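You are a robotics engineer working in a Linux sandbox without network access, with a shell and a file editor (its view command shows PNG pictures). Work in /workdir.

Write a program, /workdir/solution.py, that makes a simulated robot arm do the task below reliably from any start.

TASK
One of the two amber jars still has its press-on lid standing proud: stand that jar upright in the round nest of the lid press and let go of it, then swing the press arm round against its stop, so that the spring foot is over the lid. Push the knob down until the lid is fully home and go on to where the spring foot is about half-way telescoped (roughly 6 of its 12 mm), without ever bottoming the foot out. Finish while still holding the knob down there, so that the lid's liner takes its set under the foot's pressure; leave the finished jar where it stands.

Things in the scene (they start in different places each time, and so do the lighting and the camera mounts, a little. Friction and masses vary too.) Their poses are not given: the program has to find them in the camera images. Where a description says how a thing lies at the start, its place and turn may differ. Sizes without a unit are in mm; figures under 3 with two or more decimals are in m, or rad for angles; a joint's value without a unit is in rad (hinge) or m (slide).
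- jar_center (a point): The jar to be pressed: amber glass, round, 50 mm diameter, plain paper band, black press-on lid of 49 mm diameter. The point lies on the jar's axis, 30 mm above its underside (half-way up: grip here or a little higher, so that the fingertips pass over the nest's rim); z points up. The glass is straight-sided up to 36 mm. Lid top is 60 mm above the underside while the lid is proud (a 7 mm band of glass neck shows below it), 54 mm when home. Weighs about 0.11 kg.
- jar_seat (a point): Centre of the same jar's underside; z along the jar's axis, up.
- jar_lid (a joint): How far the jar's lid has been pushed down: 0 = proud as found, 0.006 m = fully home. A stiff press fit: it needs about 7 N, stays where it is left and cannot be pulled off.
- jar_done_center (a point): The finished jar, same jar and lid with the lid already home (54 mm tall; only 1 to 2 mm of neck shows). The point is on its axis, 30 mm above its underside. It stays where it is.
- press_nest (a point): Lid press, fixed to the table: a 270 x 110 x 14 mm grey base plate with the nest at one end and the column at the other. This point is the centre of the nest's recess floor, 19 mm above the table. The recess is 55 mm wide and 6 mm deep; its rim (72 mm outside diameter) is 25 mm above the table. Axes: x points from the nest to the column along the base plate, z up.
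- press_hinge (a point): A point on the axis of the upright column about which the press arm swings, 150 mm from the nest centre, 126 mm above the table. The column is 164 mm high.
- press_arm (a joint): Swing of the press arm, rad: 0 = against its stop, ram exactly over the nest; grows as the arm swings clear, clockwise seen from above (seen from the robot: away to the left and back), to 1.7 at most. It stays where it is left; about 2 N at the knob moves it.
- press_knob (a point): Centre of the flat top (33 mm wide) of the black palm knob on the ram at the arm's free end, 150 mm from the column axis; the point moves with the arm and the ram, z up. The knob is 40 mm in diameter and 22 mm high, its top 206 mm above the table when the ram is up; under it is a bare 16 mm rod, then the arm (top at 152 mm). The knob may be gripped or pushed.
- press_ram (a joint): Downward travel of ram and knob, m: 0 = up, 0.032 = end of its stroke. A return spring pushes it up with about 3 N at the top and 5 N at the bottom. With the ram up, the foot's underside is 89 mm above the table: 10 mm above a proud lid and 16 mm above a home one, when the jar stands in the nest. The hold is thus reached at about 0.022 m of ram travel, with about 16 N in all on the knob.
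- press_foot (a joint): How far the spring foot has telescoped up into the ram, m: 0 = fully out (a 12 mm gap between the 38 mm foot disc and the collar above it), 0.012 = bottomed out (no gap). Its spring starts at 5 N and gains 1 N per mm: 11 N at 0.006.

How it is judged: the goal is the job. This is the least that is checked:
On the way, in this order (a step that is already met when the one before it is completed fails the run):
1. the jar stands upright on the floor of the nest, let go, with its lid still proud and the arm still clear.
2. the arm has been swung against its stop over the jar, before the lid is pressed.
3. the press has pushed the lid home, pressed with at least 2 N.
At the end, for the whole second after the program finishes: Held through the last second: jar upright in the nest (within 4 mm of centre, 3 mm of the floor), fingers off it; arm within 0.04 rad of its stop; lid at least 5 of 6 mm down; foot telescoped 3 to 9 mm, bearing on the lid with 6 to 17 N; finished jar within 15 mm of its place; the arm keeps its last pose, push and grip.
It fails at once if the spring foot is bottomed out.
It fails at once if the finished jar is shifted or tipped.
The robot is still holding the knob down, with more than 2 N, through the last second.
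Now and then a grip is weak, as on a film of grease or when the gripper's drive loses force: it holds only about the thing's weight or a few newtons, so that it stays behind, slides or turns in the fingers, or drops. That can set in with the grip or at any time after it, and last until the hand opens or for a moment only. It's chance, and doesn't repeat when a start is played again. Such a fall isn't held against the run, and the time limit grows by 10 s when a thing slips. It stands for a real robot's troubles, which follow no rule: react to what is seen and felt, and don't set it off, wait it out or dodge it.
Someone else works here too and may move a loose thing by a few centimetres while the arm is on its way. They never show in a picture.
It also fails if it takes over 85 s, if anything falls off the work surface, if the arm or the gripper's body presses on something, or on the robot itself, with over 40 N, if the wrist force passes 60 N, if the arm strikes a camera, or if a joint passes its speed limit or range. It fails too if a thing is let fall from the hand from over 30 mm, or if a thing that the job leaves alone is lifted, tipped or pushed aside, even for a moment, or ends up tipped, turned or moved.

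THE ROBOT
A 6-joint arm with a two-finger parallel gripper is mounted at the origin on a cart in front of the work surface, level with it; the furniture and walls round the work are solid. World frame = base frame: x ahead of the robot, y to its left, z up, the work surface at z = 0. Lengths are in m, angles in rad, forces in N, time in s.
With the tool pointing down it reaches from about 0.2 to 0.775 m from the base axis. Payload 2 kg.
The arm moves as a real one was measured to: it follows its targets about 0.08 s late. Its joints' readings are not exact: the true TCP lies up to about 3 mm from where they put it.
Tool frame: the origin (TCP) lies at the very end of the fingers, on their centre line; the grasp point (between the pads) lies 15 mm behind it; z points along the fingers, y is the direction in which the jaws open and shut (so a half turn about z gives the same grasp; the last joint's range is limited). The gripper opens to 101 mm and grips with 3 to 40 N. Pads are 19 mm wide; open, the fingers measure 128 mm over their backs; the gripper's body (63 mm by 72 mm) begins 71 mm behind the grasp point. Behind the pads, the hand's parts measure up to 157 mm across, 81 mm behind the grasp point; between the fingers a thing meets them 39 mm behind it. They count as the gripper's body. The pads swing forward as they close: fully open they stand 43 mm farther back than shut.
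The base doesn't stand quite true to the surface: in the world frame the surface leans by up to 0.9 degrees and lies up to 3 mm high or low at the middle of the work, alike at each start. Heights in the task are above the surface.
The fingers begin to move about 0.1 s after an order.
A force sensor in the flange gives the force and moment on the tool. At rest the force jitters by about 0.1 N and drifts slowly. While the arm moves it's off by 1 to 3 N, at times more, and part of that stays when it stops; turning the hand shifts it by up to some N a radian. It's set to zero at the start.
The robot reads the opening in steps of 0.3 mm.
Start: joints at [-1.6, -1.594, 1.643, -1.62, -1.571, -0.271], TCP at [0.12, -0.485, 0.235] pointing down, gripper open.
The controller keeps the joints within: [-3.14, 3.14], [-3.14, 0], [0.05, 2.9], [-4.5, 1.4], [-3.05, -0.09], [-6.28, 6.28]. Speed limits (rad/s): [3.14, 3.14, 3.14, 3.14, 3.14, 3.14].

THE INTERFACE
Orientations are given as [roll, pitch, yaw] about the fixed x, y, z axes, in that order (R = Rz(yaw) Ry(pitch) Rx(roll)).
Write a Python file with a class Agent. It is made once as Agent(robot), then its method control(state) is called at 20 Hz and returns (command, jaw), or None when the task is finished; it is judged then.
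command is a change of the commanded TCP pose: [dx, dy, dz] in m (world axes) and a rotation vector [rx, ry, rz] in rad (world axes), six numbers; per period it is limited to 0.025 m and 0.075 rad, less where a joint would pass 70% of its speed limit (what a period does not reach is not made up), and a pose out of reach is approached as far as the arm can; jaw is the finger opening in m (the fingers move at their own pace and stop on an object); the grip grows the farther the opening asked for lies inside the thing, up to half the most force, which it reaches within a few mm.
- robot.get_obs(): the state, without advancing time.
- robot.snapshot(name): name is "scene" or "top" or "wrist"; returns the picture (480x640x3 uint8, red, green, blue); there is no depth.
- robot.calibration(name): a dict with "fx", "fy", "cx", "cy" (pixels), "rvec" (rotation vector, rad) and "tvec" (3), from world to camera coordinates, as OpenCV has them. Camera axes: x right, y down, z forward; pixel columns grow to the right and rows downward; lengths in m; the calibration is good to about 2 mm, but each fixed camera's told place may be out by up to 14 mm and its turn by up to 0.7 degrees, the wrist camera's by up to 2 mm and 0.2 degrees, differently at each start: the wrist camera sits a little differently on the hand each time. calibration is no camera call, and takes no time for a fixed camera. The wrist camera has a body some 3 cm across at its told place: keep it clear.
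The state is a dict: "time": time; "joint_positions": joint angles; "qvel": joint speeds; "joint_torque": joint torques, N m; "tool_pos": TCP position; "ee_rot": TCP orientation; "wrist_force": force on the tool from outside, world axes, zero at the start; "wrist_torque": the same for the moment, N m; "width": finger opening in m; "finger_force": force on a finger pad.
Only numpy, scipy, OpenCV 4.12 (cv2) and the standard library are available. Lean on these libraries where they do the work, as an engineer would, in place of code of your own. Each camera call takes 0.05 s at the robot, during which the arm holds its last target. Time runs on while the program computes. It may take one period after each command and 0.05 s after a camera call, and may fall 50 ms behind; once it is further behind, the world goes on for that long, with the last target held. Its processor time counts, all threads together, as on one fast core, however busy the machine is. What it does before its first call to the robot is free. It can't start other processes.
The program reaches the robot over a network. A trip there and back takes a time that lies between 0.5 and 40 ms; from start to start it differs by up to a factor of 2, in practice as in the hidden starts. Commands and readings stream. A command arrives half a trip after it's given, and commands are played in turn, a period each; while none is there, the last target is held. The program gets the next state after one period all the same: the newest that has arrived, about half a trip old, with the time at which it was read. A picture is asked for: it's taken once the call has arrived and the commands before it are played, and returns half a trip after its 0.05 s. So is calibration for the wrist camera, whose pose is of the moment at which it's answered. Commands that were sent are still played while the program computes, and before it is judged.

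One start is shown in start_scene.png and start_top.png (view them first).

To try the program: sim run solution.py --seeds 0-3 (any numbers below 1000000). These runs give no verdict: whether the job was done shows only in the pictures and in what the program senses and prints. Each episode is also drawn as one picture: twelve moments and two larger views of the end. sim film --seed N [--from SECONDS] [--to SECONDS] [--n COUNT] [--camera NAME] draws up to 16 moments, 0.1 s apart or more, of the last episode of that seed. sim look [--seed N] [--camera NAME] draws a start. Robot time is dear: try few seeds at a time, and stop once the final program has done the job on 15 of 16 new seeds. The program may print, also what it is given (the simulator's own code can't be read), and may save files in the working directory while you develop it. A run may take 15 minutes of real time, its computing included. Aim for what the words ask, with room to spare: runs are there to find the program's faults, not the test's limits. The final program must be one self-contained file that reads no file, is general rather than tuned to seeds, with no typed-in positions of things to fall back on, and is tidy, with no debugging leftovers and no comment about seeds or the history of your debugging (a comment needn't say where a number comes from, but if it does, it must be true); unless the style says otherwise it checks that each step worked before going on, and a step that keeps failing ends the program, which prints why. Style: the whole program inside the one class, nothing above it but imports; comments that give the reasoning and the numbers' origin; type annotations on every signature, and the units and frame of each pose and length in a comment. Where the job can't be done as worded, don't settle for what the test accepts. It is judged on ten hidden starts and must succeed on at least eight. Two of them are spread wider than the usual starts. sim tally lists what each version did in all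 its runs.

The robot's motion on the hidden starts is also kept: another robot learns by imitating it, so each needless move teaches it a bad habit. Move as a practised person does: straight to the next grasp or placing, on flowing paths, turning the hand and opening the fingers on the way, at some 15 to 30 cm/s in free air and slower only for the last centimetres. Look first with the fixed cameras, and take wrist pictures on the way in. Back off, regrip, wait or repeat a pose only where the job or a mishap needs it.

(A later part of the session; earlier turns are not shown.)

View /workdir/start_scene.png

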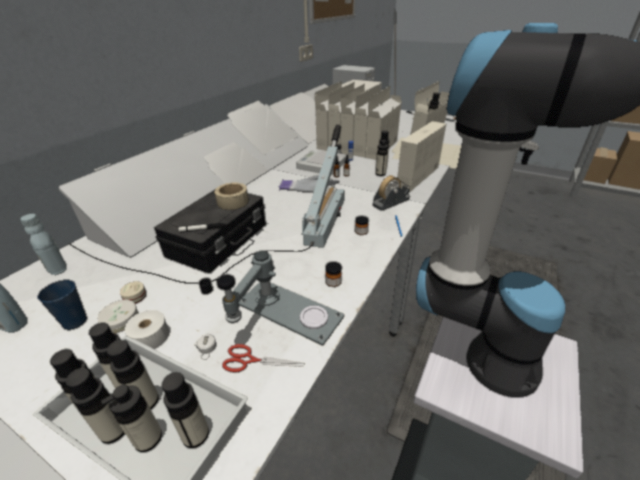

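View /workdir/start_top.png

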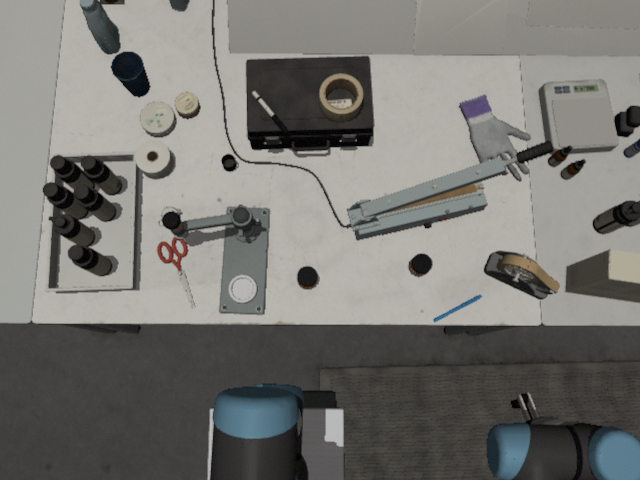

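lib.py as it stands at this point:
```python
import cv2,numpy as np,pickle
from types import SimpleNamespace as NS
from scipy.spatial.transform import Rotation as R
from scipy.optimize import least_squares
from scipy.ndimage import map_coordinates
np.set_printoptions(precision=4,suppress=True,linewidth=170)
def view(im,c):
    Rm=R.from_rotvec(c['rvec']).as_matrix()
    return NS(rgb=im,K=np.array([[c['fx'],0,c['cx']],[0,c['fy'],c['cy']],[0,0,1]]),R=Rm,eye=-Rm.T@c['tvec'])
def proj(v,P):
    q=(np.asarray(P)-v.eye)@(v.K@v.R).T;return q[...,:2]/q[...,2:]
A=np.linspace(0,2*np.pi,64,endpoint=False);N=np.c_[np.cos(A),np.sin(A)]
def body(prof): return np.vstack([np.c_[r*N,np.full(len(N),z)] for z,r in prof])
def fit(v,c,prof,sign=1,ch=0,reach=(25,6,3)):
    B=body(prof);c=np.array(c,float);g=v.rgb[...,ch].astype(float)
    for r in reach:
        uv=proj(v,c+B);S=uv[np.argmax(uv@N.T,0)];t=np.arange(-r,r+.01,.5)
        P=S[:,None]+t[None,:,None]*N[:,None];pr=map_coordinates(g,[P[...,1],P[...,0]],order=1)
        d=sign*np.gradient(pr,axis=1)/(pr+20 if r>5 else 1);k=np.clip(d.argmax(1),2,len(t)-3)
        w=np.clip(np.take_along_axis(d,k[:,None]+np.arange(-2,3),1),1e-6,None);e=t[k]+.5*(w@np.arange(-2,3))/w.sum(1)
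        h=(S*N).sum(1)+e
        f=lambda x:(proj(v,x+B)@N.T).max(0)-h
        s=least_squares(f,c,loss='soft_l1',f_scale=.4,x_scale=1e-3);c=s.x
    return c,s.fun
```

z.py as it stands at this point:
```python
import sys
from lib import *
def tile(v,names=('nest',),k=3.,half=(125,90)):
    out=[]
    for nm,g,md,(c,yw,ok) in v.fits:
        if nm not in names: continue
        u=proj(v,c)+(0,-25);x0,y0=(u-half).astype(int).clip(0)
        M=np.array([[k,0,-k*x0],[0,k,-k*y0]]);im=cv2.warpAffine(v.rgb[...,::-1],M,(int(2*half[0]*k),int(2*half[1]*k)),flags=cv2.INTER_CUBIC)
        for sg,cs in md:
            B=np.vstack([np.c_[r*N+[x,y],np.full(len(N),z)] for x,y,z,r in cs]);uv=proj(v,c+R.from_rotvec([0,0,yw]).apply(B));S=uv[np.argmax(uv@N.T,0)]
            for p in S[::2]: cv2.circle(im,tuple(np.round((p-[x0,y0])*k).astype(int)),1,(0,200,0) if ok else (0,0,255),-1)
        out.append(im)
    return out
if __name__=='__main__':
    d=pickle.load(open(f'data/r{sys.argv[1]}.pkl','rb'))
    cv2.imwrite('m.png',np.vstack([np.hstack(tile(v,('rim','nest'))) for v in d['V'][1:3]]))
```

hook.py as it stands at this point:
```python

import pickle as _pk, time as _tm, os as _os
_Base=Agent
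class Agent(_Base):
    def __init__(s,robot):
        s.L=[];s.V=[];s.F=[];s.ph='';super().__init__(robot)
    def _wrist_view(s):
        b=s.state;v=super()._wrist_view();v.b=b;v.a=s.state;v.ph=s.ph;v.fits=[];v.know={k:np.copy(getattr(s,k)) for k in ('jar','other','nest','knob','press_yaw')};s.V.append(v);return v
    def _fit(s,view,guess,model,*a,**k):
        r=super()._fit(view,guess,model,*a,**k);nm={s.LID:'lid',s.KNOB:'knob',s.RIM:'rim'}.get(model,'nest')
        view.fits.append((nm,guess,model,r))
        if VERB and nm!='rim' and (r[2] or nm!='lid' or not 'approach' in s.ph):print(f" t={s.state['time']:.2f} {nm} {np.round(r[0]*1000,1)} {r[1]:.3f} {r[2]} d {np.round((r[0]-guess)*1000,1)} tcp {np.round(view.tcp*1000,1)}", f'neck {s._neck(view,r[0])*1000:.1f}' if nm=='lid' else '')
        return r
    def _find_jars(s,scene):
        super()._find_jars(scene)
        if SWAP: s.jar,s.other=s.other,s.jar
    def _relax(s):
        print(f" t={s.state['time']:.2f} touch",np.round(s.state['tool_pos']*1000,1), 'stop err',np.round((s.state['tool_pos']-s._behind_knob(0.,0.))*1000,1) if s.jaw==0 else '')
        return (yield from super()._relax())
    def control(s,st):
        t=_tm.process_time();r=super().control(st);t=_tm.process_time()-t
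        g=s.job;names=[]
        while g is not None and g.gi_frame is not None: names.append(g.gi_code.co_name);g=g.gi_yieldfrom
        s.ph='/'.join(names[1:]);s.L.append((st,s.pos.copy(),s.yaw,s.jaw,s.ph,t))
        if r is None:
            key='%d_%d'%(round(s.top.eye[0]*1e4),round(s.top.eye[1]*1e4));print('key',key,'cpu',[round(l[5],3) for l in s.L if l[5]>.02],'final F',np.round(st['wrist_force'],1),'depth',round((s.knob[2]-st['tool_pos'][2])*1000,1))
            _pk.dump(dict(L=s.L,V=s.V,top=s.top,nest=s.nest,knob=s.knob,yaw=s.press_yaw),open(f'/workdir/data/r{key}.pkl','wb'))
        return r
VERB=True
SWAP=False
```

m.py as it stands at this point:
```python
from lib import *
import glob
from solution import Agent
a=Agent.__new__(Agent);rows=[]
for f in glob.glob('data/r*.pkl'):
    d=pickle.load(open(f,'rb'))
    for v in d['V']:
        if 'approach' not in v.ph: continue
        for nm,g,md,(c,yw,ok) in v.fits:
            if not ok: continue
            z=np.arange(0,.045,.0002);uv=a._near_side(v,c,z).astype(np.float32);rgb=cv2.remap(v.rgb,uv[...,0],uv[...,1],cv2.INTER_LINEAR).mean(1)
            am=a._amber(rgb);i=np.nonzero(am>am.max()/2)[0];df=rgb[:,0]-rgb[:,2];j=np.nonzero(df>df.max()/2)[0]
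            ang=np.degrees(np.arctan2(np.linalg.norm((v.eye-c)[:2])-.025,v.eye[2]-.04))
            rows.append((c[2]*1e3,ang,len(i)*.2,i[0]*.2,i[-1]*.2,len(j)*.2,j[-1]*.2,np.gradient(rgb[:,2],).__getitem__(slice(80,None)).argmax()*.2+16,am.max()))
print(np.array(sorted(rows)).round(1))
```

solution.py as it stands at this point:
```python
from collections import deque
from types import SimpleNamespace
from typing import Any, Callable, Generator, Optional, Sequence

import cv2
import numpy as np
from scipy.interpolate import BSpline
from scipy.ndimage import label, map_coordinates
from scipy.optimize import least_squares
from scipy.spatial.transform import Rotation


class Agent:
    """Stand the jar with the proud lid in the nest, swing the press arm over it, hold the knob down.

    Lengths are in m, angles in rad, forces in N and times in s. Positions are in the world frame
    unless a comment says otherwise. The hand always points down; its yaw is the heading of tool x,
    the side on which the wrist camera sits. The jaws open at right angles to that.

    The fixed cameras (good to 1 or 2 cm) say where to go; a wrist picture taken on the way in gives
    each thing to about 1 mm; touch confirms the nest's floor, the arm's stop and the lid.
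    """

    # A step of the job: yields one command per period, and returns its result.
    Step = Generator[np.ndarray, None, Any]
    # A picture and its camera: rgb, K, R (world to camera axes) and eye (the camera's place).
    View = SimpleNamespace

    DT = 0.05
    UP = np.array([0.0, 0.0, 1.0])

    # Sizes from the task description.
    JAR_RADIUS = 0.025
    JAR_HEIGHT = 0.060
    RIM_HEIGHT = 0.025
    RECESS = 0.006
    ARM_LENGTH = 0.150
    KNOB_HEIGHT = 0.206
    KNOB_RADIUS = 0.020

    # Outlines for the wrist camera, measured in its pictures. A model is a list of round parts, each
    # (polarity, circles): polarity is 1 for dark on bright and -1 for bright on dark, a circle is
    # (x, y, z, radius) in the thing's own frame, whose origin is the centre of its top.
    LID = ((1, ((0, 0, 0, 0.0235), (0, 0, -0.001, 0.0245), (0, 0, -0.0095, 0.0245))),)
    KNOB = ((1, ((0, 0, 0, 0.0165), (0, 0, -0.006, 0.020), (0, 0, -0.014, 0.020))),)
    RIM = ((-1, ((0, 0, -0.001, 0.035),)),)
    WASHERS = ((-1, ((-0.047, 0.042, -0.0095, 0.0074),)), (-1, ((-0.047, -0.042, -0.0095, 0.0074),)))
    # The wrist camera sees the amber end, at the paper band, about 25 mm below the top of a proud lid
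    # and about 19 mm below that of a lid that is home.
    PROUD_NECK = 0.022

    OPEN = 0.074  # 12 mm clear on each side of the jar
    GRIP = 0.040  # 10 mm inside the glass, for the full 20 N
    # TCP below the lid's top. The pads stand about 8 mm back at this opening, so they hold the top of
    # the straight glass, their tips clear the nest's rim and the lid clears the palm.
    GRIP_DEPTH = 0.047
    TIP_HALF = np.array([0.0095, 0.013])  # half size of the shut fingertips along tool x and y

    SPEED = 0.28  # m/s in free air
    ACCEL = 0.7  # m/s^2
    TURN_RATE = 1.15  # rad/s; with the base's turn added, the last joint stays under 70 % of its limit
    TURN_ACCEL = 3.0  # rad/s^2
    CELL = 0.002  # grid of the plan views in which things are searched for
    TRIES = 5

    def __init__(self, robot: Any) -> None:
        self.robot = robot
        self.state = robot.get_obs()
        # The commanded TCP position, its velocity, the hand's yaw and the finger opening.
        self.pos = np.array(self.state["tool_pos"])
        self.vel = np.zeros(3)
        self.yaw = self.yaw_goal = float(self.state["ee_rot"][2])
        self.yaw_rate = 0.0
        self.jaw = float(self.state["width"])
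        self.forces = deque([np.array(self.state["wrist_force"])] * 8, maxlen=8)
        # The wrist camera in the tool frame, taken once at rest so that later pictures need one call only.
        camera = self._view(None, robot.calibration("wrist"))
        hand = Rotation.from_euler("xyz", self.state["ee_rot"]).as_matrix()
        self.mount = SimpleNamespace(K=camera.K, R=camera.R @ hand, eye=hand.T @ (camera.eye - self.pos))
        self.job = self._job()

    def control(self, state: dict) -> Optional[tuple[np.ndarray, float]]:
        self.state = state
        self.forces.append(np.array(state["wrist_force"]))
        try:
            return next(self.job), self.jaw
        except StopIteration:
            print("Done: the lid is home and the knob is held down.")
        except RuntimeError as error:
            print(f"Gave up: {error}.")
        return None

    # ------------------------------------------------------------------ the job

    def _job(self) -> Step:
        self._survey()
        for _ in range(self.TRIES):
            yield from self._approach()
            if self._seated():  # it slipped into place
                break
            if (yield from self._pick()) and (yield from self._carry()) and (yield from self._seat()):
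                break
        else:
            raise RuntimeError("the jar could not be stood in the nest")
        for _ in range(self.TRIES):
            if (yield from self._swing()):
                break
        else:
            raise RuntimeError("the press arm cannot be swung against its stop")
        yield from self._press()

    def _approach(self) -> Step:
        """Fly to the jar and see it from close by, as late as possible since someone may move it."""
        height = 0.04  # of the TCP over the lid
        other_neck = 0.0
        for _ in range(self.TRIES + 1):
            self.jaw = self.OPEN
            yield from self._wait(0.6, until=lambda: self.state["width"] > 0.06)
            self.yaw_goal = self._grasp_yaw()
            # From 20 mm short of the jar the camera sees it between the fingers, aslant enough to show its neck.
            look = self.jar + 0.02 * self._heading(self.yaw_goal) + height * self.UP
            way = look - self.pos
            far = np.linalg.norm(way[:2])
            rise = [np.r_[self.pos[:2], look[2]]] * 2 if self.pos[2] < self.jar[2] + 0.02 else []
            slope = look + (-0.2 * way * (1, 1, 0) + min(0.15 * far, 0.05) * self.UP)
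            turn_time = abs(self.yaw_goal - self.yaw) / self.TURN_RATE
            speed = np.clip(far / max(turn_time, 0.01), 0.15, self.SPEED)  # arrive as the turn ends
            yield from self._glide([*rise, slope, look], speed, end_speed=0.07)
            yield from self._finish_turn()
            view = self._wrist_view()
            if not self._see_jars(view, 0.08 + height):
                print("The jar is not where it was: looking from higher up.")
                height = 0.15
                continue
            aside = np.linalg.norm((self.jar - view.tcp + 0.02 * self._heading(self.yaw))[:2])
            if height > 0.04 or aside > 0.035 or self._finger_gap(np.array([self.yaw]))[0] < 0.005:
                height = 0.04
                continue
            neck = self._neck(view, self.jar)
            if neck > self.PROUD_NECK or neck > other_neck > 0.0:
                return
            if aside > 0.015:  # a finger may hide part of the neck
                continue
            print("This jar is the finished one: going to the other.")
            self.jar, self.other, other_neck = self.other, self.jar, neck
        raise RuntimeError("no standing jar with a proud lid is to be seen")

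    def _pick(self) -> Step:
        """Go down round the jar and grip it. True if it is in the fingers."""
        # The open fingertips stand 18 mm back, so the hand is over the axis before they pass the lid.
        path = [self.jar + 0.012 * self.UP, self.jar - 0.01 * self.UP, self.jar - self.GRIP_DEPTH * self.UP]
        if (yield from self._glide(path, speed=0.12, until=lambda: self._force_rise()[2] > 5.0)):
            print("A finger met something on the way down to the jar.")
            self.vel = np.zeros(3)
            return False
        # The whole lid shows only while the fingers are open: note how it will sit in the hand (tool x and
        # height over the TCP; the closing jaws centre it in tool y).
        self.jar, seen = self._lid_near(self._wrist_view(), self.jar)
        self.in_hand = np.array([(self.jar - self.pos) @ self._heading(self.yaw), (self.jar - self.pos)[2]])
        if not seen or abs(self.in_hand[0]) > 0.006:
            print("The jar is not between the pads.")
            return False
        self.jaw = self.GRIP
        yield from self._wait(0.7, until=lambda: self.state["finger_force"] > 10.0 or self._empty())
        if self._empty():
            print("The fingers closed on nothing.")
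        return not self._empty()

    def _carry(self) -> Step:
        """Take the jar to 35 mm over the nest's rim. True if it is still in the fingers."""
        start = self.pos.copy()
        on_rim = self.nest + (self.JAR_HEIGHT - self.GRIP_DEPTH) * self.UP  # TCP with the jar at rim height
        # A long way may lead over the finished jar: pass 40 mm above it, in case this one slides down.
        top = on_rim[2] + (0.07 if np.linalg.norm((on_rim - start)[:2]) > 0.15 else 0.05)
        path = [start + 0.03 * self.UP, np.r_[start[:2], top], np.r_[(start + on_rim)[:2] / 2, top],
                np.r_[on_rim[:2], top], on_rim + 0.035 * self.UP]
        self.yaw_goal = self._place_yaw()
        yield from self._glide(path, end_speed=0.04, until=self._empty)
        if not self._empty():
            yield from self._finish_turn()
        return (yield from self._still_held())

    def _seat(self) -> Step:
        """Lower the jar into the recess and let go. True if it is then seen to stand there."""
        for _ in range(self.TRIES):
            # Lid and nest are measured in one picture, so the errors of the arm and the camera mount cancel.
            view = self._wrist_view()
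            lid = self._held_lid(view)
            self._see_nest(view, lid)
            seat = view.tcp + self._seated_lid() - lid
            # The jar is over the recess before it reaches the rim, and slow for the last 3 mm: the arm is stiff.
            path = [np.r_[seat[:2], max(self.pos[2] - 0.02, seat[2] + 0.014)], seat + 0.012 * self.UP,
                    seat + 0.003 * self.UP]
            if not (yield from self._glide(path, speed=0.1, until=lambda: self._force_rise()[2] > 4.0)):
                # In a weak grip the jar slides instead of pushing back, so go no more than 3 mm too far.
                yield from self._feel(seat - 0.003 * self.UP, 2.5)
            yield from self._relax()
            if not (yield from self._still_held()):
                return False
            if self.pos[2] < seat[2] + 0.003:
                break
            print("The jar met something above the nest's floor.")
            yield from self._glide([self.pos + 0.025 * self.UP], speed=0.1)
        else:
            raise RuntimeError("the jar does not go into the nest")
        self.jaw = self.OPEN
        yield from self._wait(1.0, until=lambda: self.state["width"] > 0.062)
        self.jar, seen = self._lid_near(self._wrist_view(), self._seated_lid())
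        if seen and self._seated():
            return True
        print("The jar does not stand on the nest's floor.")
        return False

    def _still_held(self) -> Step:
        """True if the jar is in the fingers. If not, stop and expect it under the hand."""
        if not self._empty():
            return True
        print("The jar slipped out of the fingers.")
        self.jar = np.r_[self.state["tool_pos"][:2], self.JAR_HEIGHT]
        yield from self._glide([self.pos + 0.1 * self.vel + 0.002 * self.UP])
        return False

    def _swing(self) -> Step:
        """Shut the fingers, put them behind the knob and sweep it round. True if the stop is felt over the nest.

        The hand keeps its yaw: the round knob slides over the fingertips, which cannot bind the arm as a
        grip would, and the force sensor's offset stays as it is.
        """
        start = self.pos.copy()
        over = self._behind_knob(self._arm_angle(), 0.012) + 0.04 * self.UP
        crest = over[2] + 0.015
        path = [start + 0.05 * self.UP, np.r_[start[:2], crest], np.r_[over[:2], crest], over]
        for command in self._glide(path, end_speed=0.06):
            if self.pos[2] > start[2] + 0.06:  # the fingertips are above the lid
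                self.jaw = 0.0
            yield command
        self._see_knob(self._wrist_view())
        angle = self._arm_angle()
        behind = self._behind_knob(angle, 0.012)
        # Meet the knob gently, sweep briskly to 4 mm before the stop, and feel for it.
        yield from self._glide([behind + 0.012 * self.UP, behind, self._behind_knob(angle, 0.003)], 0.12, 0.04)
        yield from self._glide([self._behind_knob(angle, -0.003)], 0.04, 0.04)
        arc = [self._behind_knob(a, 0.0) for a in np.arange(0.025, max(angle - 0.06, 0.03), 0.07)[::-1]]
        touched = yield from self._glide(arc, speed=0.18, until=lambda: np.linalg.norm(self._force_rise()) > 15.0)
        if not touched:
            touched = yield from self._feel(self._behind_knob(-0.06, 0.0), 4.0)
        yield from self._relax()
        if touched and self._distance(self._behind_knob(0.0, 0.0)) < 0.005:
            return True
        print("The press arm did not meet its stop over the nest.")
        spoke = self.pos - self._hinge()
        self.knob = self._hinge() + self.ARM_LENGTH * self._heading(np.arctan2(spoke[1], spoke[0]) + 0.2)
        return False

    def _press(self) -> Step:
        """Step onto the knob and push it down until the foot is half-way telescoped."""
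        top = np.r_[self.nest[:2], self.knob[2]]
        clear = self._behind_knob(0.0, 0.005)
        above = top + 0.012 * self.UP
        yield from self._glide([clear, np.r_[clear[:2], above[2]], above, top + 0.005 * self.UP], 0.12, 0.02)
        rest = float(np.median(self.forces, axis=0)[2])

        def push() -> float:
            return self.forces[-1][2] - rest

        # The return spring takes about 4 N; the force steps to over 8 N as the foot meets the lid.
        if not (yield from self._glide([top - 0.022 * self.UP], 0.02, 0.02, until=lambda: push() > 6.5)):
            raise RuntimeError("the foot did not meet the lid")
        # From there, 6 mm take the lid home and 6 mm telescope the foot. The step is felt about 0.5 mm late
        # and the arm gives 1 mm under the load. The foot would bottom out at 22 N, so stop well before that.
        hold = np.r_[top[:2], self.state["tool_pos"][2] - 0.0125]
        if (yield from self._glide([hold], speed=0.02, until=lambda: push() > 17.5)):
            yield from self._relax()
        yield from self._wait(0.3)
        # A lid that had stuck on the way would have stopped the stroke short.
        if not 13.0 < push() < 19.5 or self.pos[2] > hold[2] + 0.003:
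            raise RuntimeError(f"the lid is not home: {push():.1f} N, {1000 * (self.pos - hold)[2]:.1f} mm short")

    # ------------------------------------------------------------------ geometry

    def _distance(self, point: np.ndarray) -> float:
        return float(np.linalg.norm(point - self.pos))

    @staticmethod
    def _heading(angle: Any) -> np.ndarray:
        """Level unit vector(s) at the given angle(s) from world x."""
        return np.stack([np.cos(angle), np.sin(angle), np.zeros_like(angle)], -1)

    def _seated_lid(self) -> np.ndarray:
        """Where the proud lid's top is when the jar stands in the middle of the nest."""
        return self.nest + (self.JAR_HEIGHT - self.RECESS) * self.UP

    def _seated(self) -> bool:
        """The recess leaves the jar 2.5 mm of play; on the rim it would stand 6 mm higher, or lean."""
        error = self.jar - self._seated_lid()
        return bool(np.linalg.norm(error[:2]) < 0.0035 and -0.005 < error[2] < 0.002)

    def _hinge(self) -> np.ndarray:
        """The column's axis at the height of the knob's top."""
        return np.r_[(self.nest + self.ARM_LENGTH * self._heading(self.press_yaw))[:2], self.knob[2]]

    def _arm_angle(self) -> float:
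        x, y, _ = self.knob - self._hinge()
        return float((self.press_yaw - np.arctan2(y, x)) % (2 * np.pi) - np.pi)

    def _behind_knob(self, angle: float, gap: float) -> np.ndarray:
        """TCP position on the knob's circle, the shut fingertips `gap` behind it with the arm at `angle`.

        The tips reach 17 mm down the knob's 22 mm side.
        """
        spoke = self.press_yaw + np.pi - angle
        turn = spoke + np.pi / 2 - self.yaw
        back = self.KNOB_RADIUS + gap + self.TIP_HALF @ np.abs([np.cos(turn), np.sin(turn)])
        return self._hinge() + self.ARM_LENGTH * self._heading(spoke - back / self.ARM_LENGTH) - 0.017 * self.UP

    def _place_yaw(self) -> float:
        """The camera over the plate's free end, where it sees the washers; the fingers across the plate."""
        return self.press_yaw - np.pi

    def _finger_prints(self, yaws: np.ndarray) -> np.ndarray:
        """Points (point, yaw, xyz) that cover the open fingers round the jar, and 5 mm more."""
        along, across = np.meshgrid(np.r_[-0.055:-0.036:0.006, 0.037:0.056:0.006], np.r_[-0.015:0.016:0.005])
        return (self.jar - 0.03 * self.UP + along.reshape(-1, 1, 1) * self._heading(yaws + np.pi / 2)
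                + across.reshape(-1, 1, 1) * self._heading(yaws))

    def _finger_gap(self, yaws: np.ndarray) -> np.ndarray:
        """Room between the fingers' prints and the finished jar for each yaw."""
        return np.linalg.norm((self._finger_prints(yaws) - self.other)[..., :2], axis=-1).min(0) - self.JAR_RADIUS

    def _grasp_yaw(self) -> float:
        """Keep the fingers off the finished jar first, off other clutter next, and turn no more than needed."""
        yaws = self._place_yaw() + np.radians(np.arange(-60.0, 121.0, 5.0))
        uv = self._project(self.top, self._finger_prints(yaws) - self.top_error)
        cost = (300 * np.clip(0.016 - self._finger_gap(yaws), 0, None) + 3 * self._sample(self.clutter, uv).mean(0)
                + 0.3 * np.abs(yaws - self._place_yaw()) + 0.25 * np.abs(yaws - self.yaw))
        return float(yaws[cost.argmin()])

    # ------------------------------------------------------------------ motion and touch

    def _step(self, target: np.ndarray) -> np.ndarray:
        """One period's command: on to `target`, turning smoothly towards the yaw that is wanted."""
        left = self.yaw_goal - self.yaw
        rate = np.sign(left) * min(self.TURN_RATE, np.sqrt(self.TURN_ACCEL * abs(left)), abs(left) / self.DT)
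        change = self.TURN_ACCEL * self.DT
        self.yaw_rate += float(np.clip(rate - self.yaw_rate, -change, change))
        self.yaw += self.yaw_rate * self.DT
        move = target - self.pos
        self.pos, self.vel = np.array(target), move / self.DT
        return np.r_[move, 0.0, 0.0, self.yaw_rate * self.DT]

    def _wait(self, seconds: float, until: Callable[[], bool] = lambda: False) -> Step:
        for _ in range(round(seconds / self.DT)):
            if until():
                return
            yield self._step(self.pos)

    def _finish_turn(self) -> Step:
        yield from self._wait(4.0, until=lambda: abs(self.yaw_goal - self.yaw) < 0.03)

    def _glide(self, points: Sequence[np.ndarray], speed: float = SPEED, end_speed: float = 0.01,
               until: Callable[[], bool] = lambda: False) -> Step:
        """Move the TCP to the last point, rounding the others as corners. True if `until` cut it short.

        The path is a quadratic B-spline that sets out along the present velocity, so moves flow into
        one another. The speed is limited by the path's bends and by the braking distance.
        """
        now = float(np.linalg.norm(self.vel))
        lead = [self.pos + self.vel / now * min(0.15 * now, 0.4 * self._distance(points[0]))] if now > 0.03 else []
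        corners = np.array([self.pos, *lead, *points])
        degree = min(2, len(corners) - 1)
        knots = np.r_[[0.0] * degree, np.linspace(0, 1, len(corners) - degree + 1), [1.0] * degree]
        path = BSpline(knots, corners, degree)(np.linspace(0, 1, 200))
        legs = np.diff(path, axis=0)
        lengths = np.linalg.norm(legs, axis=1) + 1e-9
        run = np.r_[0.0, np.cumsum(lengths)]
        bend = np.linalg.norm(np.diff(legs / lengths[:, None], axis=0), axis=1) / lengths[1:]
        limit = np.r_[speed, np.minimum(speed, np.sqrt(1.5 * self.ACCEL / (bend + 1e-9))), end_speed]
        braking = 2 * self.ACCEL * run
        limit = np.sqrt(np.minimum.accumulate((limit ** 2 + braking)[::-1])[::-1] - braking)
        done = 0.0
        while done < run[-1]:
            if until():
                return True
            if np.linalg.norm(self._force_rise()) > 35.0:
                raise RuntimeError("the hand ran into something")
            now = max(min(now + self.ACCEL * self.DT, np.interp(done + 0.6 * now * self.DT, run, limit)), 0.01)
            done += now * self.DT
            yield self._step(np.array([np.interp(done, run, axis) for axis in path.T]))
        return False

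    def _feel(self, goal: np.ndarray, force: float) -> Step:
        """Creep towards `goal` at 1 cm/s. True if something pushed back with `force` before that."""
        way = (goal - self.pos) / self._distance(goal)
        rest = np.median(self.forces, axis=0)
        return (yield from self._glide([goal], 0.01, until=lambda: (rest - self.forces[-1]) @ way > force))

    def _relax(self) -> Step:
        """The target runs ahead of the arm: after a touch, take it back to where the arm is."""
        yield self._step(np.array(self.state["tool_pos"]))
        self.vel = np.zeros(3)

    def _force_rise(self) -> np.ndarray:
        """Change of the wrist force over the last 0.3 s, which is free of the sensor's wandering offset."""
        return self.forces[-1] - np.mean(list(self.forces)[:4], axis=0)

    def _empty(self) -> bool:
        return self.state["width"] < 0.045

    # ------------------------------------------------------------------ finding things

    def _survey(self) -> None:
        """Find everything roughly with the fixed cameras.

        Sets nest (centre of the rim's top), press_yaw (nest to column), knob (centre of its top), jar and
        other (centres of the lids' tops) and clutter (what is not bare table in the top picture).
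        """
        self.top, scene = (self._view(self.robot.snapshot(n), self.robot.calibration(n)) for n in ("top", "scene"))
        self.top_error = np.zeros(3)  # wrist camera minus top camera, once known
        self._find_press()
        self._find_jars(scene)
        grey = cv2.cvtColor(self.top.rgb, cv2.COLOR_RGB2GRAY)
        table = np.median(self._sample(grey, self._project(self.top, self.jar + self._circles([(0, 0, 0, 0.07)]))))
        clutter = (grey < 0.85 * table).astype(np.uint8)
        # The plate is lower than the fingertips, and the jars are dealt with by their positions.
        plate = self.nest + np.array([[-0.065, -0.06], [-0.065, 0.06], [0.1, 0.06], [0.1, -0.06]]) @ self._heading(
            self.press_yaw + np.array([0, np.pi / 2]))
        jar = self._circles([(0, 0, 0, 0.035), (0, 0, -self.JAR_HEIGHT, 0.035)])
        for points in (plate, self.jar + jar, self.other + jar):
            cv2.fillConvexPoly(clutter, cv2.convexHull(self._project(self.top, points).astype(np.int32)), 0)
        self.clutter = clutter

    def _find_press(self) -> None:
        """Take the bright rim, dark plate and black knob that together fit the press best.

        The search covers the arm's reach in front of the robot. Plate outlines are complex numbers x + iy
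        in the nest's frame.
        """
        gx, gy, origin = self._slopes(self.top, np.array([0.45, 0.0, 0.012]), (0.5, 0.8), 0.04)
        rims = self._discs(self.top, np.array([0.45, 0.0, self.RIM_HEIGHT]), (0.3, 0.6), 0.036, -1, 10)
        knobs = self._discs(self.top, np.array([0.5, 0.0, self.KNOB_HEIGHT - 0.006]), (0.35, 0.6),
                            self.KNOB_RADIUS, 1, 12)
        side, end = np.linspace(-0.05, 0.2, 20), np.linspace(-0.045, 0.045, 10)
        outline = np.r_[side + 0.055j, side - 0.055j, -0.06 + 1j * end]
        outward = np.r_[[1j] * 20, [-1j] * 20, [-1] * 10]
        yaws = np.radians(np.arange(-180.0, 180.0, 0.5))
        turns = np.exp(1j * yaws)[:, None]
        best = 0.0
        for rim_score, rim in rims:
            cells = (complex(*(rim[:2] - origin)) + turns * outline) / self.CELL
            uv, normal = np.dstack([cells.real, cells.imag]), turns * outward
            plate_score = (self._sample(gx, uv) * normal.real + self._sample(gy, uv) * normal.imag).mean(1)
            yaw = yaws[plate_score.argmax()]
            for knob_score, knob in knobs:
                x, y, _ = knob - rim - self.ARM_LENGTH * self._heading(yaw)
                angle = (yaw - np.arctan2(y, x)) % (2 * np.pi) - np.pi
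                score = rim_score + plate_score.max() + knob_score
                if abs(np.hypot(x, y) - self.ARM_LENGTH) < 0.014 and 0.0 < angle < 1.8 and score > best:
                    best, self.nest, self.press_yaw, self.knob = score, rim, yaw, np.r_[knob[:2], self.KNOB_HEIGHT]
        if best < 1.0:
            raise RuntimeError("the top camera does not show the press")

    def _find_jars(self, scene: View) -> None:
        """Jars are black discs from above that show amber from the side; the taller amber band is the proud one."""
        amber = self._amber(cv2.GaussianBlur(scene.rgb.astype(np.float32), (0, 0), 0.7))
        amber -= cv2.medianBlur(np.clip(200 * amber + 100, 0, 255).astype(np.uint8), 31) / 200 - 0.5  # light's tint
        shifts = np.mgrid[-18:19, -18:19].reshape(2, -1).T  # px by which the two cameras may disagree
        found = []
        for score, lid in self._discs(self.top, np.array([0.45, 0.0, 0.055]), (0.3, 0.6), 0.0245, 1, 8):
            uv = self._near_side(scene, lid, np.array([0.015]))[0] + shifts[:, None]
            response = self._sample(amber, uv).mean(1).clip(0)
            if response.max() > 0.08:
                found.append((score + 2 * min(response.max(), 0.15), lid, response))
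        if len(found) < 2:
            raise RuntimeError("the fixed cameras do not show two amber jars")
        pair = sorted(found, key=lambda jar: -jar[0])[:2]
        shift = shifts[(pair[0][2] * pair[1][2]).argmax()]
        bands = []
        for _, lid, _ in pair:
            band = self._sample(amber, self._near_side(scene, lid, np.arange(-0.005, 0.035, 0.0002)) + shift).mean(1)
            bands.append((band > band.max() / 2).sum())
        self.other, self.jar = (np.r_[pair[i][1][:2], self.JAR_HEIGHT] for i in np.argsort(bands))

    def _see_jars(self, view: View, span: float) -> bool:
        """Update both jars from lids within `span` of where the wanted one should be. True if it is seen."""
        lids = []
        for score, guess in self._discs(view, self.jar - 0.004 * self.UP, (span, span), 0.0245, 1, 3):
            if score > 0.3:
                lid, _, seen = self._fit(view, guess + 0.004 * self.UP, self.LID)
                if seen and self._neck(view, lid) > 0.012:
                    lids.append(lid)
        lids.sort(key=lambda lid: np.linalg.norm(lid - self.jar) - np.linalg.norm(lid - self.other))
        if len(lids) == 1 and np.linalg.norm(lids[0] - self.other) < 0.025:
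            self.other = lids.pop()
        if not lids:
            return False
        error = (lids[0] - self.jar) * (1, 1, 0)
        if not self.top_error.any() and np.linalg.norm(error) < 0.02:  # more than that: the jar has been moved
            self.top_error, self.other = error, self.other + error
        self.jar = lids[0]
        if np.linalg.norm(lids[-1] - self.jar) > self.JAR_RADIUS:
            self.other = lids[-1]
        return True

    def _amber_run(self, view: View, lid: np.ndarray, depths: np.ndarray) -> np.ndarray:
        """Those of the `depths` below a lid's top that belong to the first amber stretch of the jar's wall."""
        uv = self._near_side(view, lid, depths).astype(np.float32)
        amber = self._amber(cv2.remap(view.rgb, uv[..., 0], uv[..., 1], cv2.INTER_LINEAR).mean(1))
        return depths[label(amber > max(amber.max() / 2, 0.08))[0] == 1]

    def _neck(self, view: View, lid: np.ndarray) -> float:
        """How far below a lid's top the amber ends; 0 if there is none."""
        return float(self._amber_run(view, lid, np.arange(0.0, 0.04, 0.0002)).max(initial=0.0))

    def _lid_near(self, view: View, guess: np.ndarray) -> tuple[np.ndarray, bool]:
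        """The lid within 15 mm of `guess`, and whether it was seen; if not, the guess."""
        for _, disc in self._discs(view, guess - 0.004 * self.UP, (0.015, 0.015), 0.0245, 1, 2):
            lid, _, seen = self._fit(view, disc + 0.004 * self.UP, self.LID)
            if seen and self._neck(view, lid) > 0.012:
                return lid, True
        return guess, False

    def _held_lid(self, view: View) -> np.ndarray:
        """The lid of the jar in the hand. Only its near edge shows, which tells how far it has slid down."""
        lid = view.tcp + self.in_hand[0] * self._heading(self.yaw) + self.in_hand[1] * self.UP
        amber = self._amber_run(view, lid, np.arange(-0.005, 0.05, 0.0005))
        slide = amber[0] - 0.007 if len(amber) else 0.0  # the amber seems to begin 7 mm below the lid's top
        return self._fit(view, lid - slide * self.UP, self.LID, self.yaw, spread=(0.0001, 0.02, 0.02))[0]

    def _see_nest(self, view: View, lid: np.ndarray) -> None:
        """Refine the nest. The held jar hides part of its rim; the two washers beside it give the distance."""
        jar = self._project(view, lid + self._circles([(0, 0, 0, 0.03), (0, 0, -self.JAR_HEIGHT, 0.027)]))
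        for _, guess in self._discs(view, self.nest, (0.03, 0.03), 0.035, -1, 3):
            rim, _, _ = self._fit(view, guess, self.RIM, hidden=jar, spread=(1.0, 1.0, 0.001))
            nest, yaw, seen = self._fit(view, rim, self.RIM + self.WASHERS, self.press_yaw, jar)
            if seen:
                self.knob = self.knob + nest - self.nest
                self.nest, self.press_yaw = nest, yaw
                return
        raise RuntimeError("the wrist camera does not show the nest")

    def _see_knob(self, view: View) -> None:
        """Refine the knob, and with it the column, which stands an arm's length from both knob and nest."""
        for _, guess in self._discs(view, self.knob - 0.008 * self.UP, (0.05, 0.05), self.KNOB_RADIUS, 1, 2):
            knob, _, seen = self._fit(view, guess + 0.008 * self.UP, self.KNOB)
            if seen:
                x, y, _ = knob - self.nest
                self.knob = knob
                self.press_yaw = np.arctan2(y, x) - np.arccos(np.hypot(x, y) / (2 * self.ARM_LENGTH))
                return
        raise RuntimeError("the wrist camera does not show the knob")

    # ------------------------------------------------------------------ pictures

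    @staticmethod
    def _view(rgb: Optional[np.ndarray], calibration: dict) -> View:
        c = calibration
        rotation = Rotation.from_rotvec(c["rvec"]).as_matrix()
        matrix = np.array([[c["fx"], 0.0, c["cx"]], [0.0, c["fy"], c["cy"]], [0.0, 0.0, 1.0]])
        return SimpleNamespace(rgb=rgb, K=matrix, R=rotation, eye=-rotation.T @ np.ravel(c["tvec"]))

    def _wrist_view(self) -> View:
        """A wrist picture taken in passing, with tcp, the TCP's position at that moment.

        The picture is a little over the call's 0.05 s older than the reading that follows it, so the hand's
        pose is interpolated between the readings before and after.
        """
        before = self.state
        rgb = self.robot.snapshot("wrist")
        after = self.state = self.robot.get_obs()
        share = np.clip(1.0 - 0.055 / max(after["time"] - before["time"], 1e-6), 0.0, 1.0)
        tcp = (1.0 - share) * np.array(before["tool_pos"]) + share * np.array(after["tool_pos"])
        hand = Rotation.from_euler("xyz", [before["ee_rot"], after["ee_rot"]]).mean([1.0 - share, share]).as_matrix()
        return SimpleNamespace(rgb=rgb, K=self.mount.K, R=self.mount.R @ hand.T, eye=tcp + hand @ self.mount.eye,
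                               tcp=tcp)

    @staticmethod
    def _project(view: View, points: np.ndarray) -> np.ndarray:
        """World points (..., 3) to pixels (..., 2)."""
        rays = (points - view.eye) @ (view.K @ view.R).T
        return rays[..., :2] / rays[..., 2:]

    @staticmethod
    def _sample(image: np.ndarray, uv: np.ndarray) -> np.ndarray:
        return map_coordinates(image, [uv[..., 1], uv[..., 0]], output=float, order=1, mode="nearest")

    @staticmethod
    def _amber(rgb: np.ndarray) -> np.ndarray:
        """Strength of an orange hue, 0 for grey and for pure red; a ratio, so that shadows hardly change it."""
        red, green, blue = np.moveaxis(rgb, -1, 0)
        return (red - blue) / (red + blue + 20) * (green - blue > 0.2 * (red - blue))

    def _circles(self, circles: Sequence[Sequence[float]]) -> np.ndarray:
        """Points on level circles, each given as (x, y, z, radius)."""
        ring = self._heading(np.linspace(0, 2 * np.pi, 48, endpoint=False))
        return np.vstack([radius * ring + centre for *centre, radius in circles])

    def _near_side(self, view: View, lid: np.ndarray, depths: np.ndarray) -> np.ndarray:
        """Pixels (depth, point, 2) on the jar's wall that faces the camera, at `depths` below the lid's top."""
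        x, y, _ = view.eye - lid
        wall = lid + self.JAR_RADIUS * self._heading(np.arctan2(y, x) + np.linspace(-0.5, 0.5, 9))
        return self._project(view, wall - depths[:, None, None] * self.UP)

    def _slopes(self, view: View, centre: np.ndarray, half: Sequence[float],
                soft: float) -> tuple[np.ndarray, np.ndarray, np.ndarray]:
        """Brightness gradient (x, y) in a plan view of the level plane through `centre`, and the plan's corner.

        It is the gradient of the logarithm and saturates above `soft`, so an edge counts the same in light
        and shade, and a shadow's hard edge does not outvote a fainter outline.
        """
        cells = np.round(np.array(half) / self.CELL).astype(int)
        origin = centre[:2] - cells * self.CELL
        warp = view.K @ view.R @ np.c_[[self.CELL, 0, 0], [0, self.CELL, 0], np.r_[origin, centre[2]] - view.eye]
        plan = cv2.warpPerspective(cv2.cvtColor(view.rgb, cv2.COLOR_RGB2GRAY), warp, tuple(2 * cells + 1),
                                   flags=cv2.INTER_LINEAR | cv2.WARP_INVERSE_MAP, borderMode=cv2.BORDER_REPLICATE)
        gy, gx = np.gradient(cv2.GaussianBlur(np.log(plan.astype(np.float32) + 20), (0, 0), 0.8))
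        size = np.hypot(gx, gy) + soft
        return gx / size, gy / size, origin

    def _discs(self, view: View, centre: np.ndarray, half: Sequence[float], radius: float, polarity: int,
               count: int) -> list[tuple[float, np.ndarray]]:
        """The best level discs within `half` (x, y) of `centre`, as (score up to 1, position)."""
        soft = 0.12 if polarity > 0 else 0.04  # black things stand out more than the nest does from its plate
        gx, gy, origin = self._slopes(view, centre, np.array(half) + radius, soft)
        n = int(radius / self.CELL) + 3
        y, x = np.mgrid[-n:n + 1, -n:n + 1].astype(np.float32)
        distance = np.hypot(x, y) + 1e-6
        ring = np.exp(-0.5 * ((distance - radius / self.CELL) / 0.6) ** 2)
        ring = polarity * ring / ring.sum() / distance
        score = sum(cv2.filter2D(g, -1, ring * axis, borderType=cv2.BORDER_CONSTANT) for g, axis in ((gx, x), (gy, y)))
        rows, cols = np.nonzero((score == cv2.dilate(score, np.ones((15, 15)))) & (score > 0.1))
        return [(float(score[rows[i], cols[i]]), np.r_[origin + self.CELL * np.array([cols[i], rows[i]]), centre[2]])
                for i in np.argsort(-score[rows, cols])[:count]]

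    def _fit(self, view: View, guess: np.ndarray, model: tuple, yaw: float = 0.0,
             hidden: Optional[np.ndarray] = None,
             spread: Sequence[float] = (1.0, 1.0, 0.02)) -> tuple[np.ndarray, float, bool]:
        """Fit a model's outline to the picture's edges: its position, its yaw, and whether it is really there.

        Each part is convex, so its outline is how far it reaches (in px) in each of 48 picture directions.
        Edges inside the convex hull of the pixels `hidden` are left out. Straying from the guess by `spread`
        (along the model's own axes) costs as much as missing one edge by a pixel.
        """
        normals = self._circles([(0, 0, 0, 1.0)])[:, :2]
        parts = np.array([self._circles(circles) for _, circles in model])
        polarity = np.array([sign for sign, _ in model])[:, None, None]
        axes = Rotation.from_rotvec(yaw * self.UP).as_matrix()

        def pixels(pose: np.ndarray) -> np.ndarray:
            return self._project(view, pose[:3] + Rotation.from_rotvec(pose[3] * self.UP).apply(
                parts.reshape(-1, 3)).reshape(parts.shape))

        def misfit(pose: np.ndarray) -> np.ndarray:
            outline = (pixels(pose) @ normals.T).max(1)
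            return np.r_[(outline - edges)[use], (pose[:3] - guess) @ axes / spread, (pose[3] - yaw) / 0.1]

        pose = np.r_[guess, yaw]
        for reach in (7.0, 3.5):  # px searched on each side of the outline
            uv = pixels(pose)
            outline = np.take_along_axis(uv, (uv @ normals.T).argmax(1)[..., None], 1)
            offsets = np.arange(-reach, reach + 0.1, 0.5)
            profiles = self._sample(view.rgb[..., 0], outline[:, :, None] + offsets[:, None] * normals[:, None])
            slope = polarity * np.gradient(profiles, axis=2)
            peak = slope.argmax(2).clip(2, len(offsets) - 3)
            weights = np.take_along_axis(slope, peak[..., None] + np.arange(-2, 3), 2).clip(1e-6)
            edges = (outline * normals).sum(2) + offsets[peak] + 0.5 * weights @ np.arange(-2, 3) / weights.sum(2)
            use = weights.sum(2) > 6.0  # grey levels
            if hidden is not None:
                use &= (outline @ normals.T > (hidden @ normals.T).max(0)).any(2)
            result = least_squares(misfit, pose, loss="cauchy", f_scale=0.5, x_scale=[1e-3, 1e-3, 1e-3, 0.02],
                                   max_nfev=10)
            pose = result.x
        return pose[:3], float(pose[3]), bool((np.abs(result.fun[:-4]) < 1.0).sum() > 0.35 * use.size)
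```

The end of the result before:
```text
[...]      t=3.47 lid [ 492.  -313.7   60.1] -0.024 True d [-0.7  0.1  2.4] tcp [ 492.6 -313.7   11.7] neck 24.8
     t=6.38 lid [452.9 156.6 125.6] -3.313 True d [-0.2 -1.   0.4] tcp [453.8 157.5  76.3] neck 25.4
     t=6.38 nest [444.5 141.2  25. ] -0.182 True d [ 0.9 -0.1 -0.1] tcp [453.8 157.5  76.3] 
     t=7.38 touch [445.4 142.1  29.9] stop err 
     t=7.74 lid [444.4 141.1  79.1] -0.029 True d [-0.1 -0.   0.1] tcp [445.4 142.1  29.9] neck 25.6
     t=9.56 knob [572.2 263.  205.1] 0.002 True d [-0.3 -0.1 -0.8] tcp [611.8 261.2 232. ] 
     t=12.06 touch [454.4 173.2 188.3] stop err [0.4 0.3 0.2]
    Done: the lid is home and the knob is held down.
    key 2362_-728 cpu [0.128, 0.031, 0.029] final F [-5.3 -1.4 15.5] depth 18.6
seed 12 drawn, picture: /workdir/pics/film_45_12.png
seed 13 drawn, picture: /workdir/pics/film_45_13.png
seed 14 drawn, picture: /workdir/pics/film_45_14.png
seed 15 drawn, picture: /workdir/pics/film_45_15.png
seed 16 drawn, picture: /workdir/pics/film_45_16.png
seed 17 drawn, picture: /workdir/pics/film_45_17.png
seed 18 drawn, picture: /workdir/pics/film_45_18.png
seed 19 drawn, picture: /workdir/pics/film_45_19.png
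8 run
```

```bash
cd /workdir; cat > m.py <<'E'
from lib import *
from z import tile
d=pickle.load(open('data/r2434_-571.pkl','rb'));v=d['V'][-1]
for f in v.fits: print(f[0],f[1],f[3])
e=pickle.load(open('data/r2272_-683.pkl','rb'));w=e['V'][1]
t=tile(v,('rim','nest'));l=tile(w,('lid',),half=(125,110))[0][60:600]
cv2.imwrite('m.png',np.vstack([np.hstack([cv2.resize(v.rgb[...,::-1],(750,540)),l]),np.hstack(t[2:4])]))
E
python3 m.py
```

View /workdir/m.png

```text
lid [0.4501 0.1415 0.1223] (array([0.4501, 0.1412, 0.1236]), -3.2054202869357997, True)
rim [0.462 0.202 0.025] (array([0.4597, 0.204 , 0.025 ]), -0.015393694484399234, False)
nest [0.4597 0.204  0.025 ] (array([0.462 , 0.2052, 0.0164]), -0.07136070004056423, False)
rim [0.464 0.14  0.025] (array([0.4626, 0.1394, 0.025 ]), -0.006313647636696187, False)
nest [0.4626 0.1394 0.025 ] (array([0.457 , 0.1409, 0.0283]), -0.08108201830757895, False)
rim [0.458 0.082 0.025] (array([0.4571, 0.0806, 0.0249]), -0.001570423187433672, False)
nest [0.4571 0.0806 0.0249] (array([0.4529, 0.0795, 0.0246]), -0.06461990690699171, False)
```

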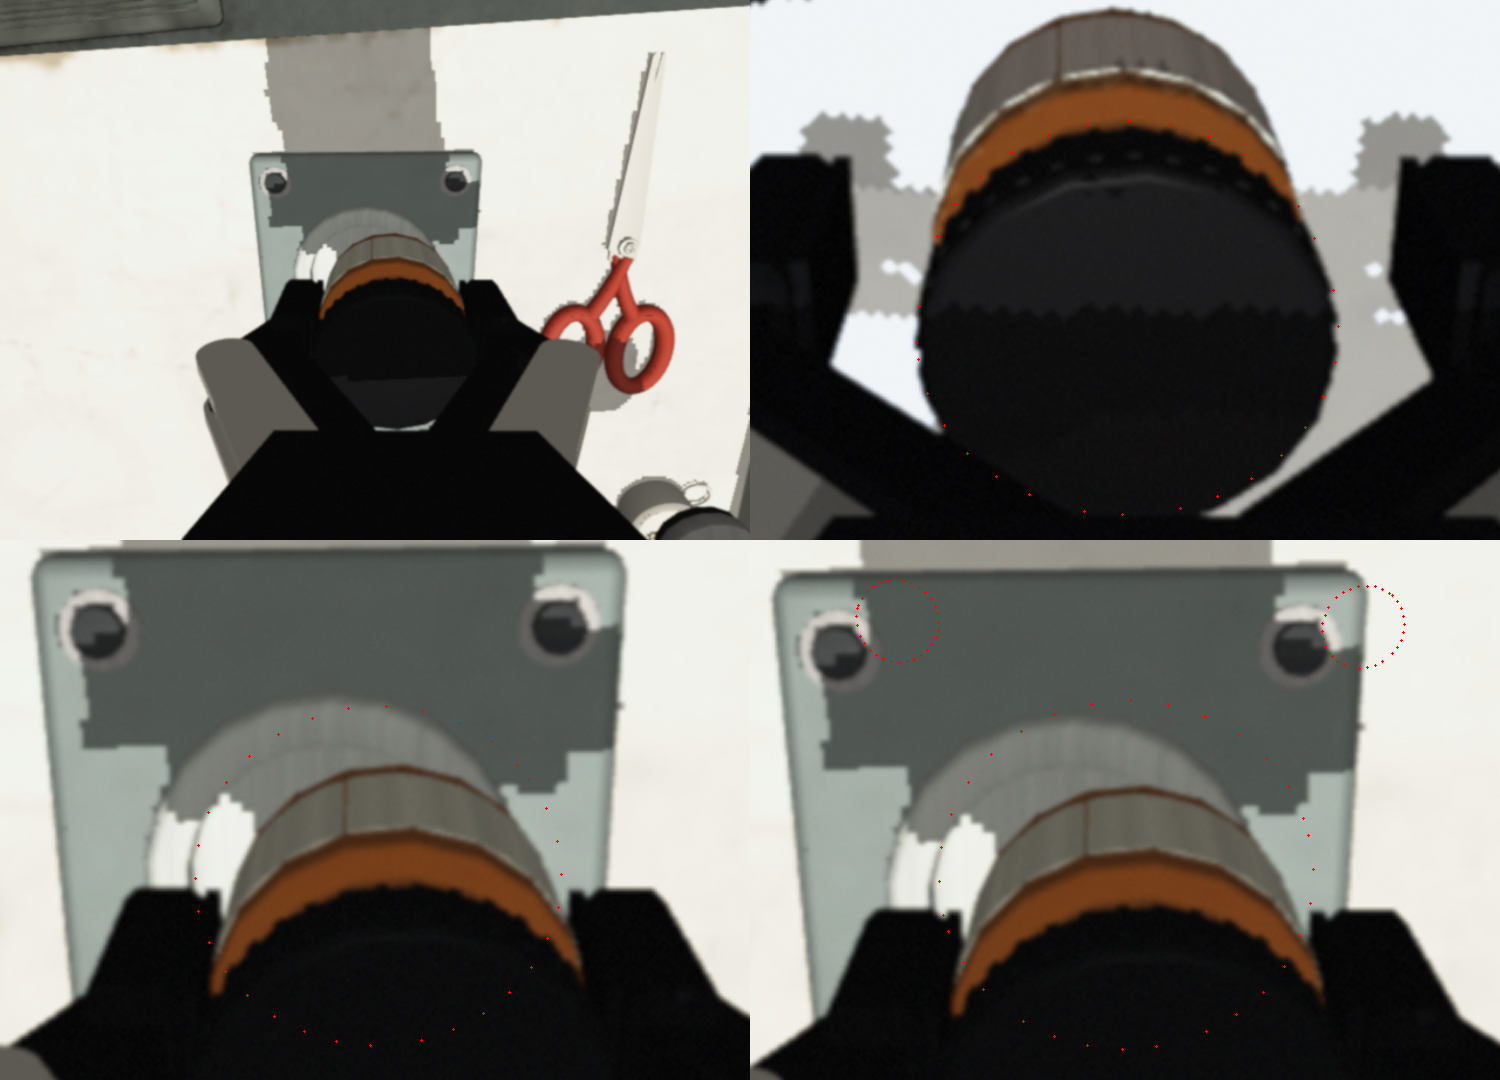

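```bash
cd /workdir; python3 - <<'E'
s=open('solution.py').read()
def rep(a,b):
    global s
    assert s.count(a)==1,(s.count(a),a)
    s=s.replace(a,b)
a=s.index("    RIM = ((-1");b=s.index("    # The wrist camera sees the amber end")
s=s[:a]+'''    # The nest: its bright rim and the washers of the two bolts at the plate's free end.
    BOLT = np.array([-0.047, 0.042, -0.0095])
    NEST = ((-1, ((0, 0, -0.001, 0.035),)), (-1, ((*BOLT, 0.0074),)), (-1, ((*BOLT * (1, -1, 1), 0.0074),)))
'''+s[b:]
a=s.index("    def _see_nest(self");b=s.index("    def _see_knob(self")
s=s[:a]+'''    def _see_nest(self, view: View, lid: np.ndarray) -> None:
        """Refine the nest. The held jar hides much of its rim, so start from the dark heads of the two bolts."""
        jar = self._project(view, lid + self._circles([(0, 0, 0, 0.03), (0, 0, -self.JAR_HEIGHT, 0.027)]))
        turn = Rotation.from_rotvec(self.press_yaw * self.UP)
        lefts, rights = (self._discs(view, self.nest + turn.apply(self.BOLT * (1, side, 1)), (0.035, 0.035), 0.005, 1, 4)
                         for side in (1, -1))
        for (_, left), (_, right) in sorted(product(lefts, rights), key=lambda pair: -pair[0][0] - pair[1][0]):
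            along, across, _ = turn.inv().apply(left - right)
            if abs(along) > 0.008 or abs(across - 2 * self.BOLT[1]) > 0.005:
                continue
            yaw = self.press_yaw - np.arctan2(along, across)
            guess = (left + right) / 2 - self.BOLT[0] * self._heading(yaw) - self.BOLT[2] * self.UP
            nest, yaw, seen = self._fit(view, guess, self.NEST, yaw, jar)
            if seen:
                self.knob = self.knob + nest - self.nest  # the top camera was wrong about both alike
                self.nest, self.press_yaw = nest, yaw
                return
        raise RuntimeError("the wrist camera does not show the nest")

'''+s[b:]
rep("from collections import deque\n","from collections import deque\nfrom itertools import product\n")
rep('''    def _slopes(self, view: View, centre: np.ndarray, half: Sequence[float],
                soft: float)''','''    def _slopes(self, view: View, centre: np.ndarray, half: Sequence[float], cell: float,
                soft: float)''')
a=s.index("    def _slopes(self");b=s.index("    def _fit(self")
t=s[a:b].replace("self.CELL","cell").replace('''        gx, gy, origin = self._slopes(view, centre, np.array(half) + radius, soft)''','''        cell = min(self.CELL, radius / 6)
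        gx, gy, origin = self._slopes(view, centre, np.array(half) + radius, cell, soft)''')
s=s[:a]+t+s[b:]
rep("(0.5, 0.8), 0.04)","(0.5, 0.8), self.CELL, 0.04)")
rep("for reach in (7.0, 3.5):","for reach in (9.0, 5.0, 3.0):")
rep('''loss="cauchy", f_scale=0.5, x_scale=[1e-3, 1e-3, 1e-3, 0.02],
                                   max_nfev=10)''','''loss="cauchy", f_scale=reach / 6, x_scale=[1e-3, 1e-3, 1e-3, 0.02],
                                   max_nfev=6)''')
rep("< 1.0).sum() > 0.35","< 1.2).sum() > 0.35")
open('solution.py','w').write(s)
h=open('hook.py').read().replace(",s.RIM:'rim'","");open('hook.py','w').write(h)
E
cat > replay.py <<'E'
from lib import *
import glob,time
import solution
from solution import Agent
orig=solution.least_squares;last=[]
def ls(*a,**k):
    r=orig(*a,**k);last.append(int((np.abs(r.fun[:-4])<1.2).sum()));return r
solution.least_squares=ls
a=Agent.__new__(Agent)
for f in sorted(glob.glob('data/r*.pkl')):
    d=pickle.load(open(f,'rb'));out=f[6:-4]
    for v in d['V']:
        for k,x in v.know.items(): setattr(a,k,x.copy() if x.ndim else float(x))
        names=[x[0] for x in v.fits];last.clear();t=time.process_time()
        if 'nest' in names:
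            old=v.fits[-1][3][0]
            try: a._see_nest(v,v.fits[0][3][0]);out+=f' | nest {((a.nest-old)*1e3).round(1)} {last[2::3]}'
            except RuntimeError: out+=f' | NEST FAIL {last}'
            out+=f' {time.process_time()-t:.3f}'
        elif 'knob' in names:
            a._see_knob(v);out+=f' | knob {last[2::3]}'
        elif 'approach' in v.ph:
            a.top_error=np.zeros(3);out+=f' | {a._see_jars(v,.12)} {last[2::3]}'
        else:
            l,ok=a._lid_near(v,v.fits[0][3][0]);out+=f' | {ok} {((l-v.fits[0][3][0])*1e3).round(1)} {last[2::3]}'
    print(out)
E
python3 replay.py
```

```text
2187_-733 | True [46, 28, 13] | True [-0.1  0.1  0.1] [47] | nest [0. 0. 0.] [111] 0.011 | True [ 0.2 -0.  -0.3] [46] | knob [43]
2239_-699 | True [46, 8, 12] | True [46, 11, 15] | True [46, 14, 7] | nest [-0. -0.  0.] [110] 0.011 | True [-0.2  0.   0.2] [41] | knob [42]
2240_-809 | True [47, 17, 8] | True [ 0.1 -0.  -0.1] [44] | nest [ 0.  0. -0.] [114] 0.011 | True [ 0.1  0.  -0.1] [43] | knob [44]
2259_-654 | True [47, 4, 10] | True [ 0.1 -0.  -0.2] [45] | nest [ 0. -0. -0.] [111] 0.011 | True [-0.2 -0.   0.3] [45] | knob [45]
2259_-656 | True [46, 9, 4] | True [48, 23, 6] | nest [-0.  0. -0.] [124] 0.011 | True [-0.2 -0.   0.2] [40] | knob [45]
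2272_-683 | True [47, 48, 8] | True [0.5 0.5 0.6] [37] | True [47, 45, 13] | True [-0.1 -0.2  0.3] [38] | nest [ 0.  0. -0.] [116] 0.010 | True [ 0.1  0.  -0.1] [38] | knob [43]
2276_-750 | True [46, 14, 7] | True [-0.1  0.   0.1] [47] | nest [-0.  0.  0.] [123] 0.011 | True [-0.1  0.   0.1] [37] | knob [43]
2299_-686 | True [45, 11] | True [45] | nest [-0.  0. -0.] [123] 0.012 | True [ 0.2  0.  -0.3] [40] | knob [42]
2314_-850 | True [46, 10, 11] | nest [ 0.   0.  -0.1] [122] 0.011 | True [-0.  -0.   0.1] [39] | knob [45]
2352_-848 | True [48, 7] | True [-0.2  0.1  0.1] [43] | nest [ 0.  0. -0.] [121] 0.011 | True [-0.   0.1  0. ] [40] | knob [42]
2362_-728 | True [45, 46, 10] | True [ 0.4 -0.  -0.5] [46] | nest [ 0. -0. -0.] [112] 0.011 | True [-0.   0.  -0.1] [40] | knob [45]
2397_-754 | True [46, 9, 8] | nest [ 0. -0. -0.] [122] 0.011 | True [ 0.1  0.1 -0. ] [42] | knob [42]
2404_-768 | True [46, 48, 7] | True [47, 9, 6] | nest [-0.  0. -0.] [115] 0.011 | True [ 0. -0.  0.] [42] | knob [47]
2434_-571 | True [45, 13, 7] | True [-0.3 -0.1  0.3] [45] | nest [ 8.2 51.3  2.1] [110] 0.011
2459_-593 | True [47, 28, 7] | nest [ 0. -0. -0.] [111] 0.011 | True [ 0.   0.  -0.1] [39] | knob [47]
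2466_-640 | True [48, 13] | True [46, 8, 12] | nest [-0.  0. -0.] [116] 0.012 | True [-0.1 -0.1  0.2] [45] | knob [43]
2505_-669 | True [46, 12, 10] | True [-0.2  0.1  0.3] [33] | nest [ 0.   0.  -0.1] [115] 0.012 | True [-0.3  0.   0.3] [34] | knob [45]
2509_-795 | True [47, 17, 7] | True [48, 11, 8] | True [-0. -0.  0.] [47] | nest [-0. -0.  0.] [110] 0.011 | True [-0.   0.   0.1] [43] | knob [48]
2540_-753 | True [46, 47, 12] | nest [-0. -0. -0.] [110] 0.012 | True [-0.1  0.  -0. ] [45] | knob [47]
2566_-563 | True [48, 5, 7] | nest [-0. -0. -0.] [124] 0.012 | True [-0.  -0.1  0.2] [42] | knob [45]
```

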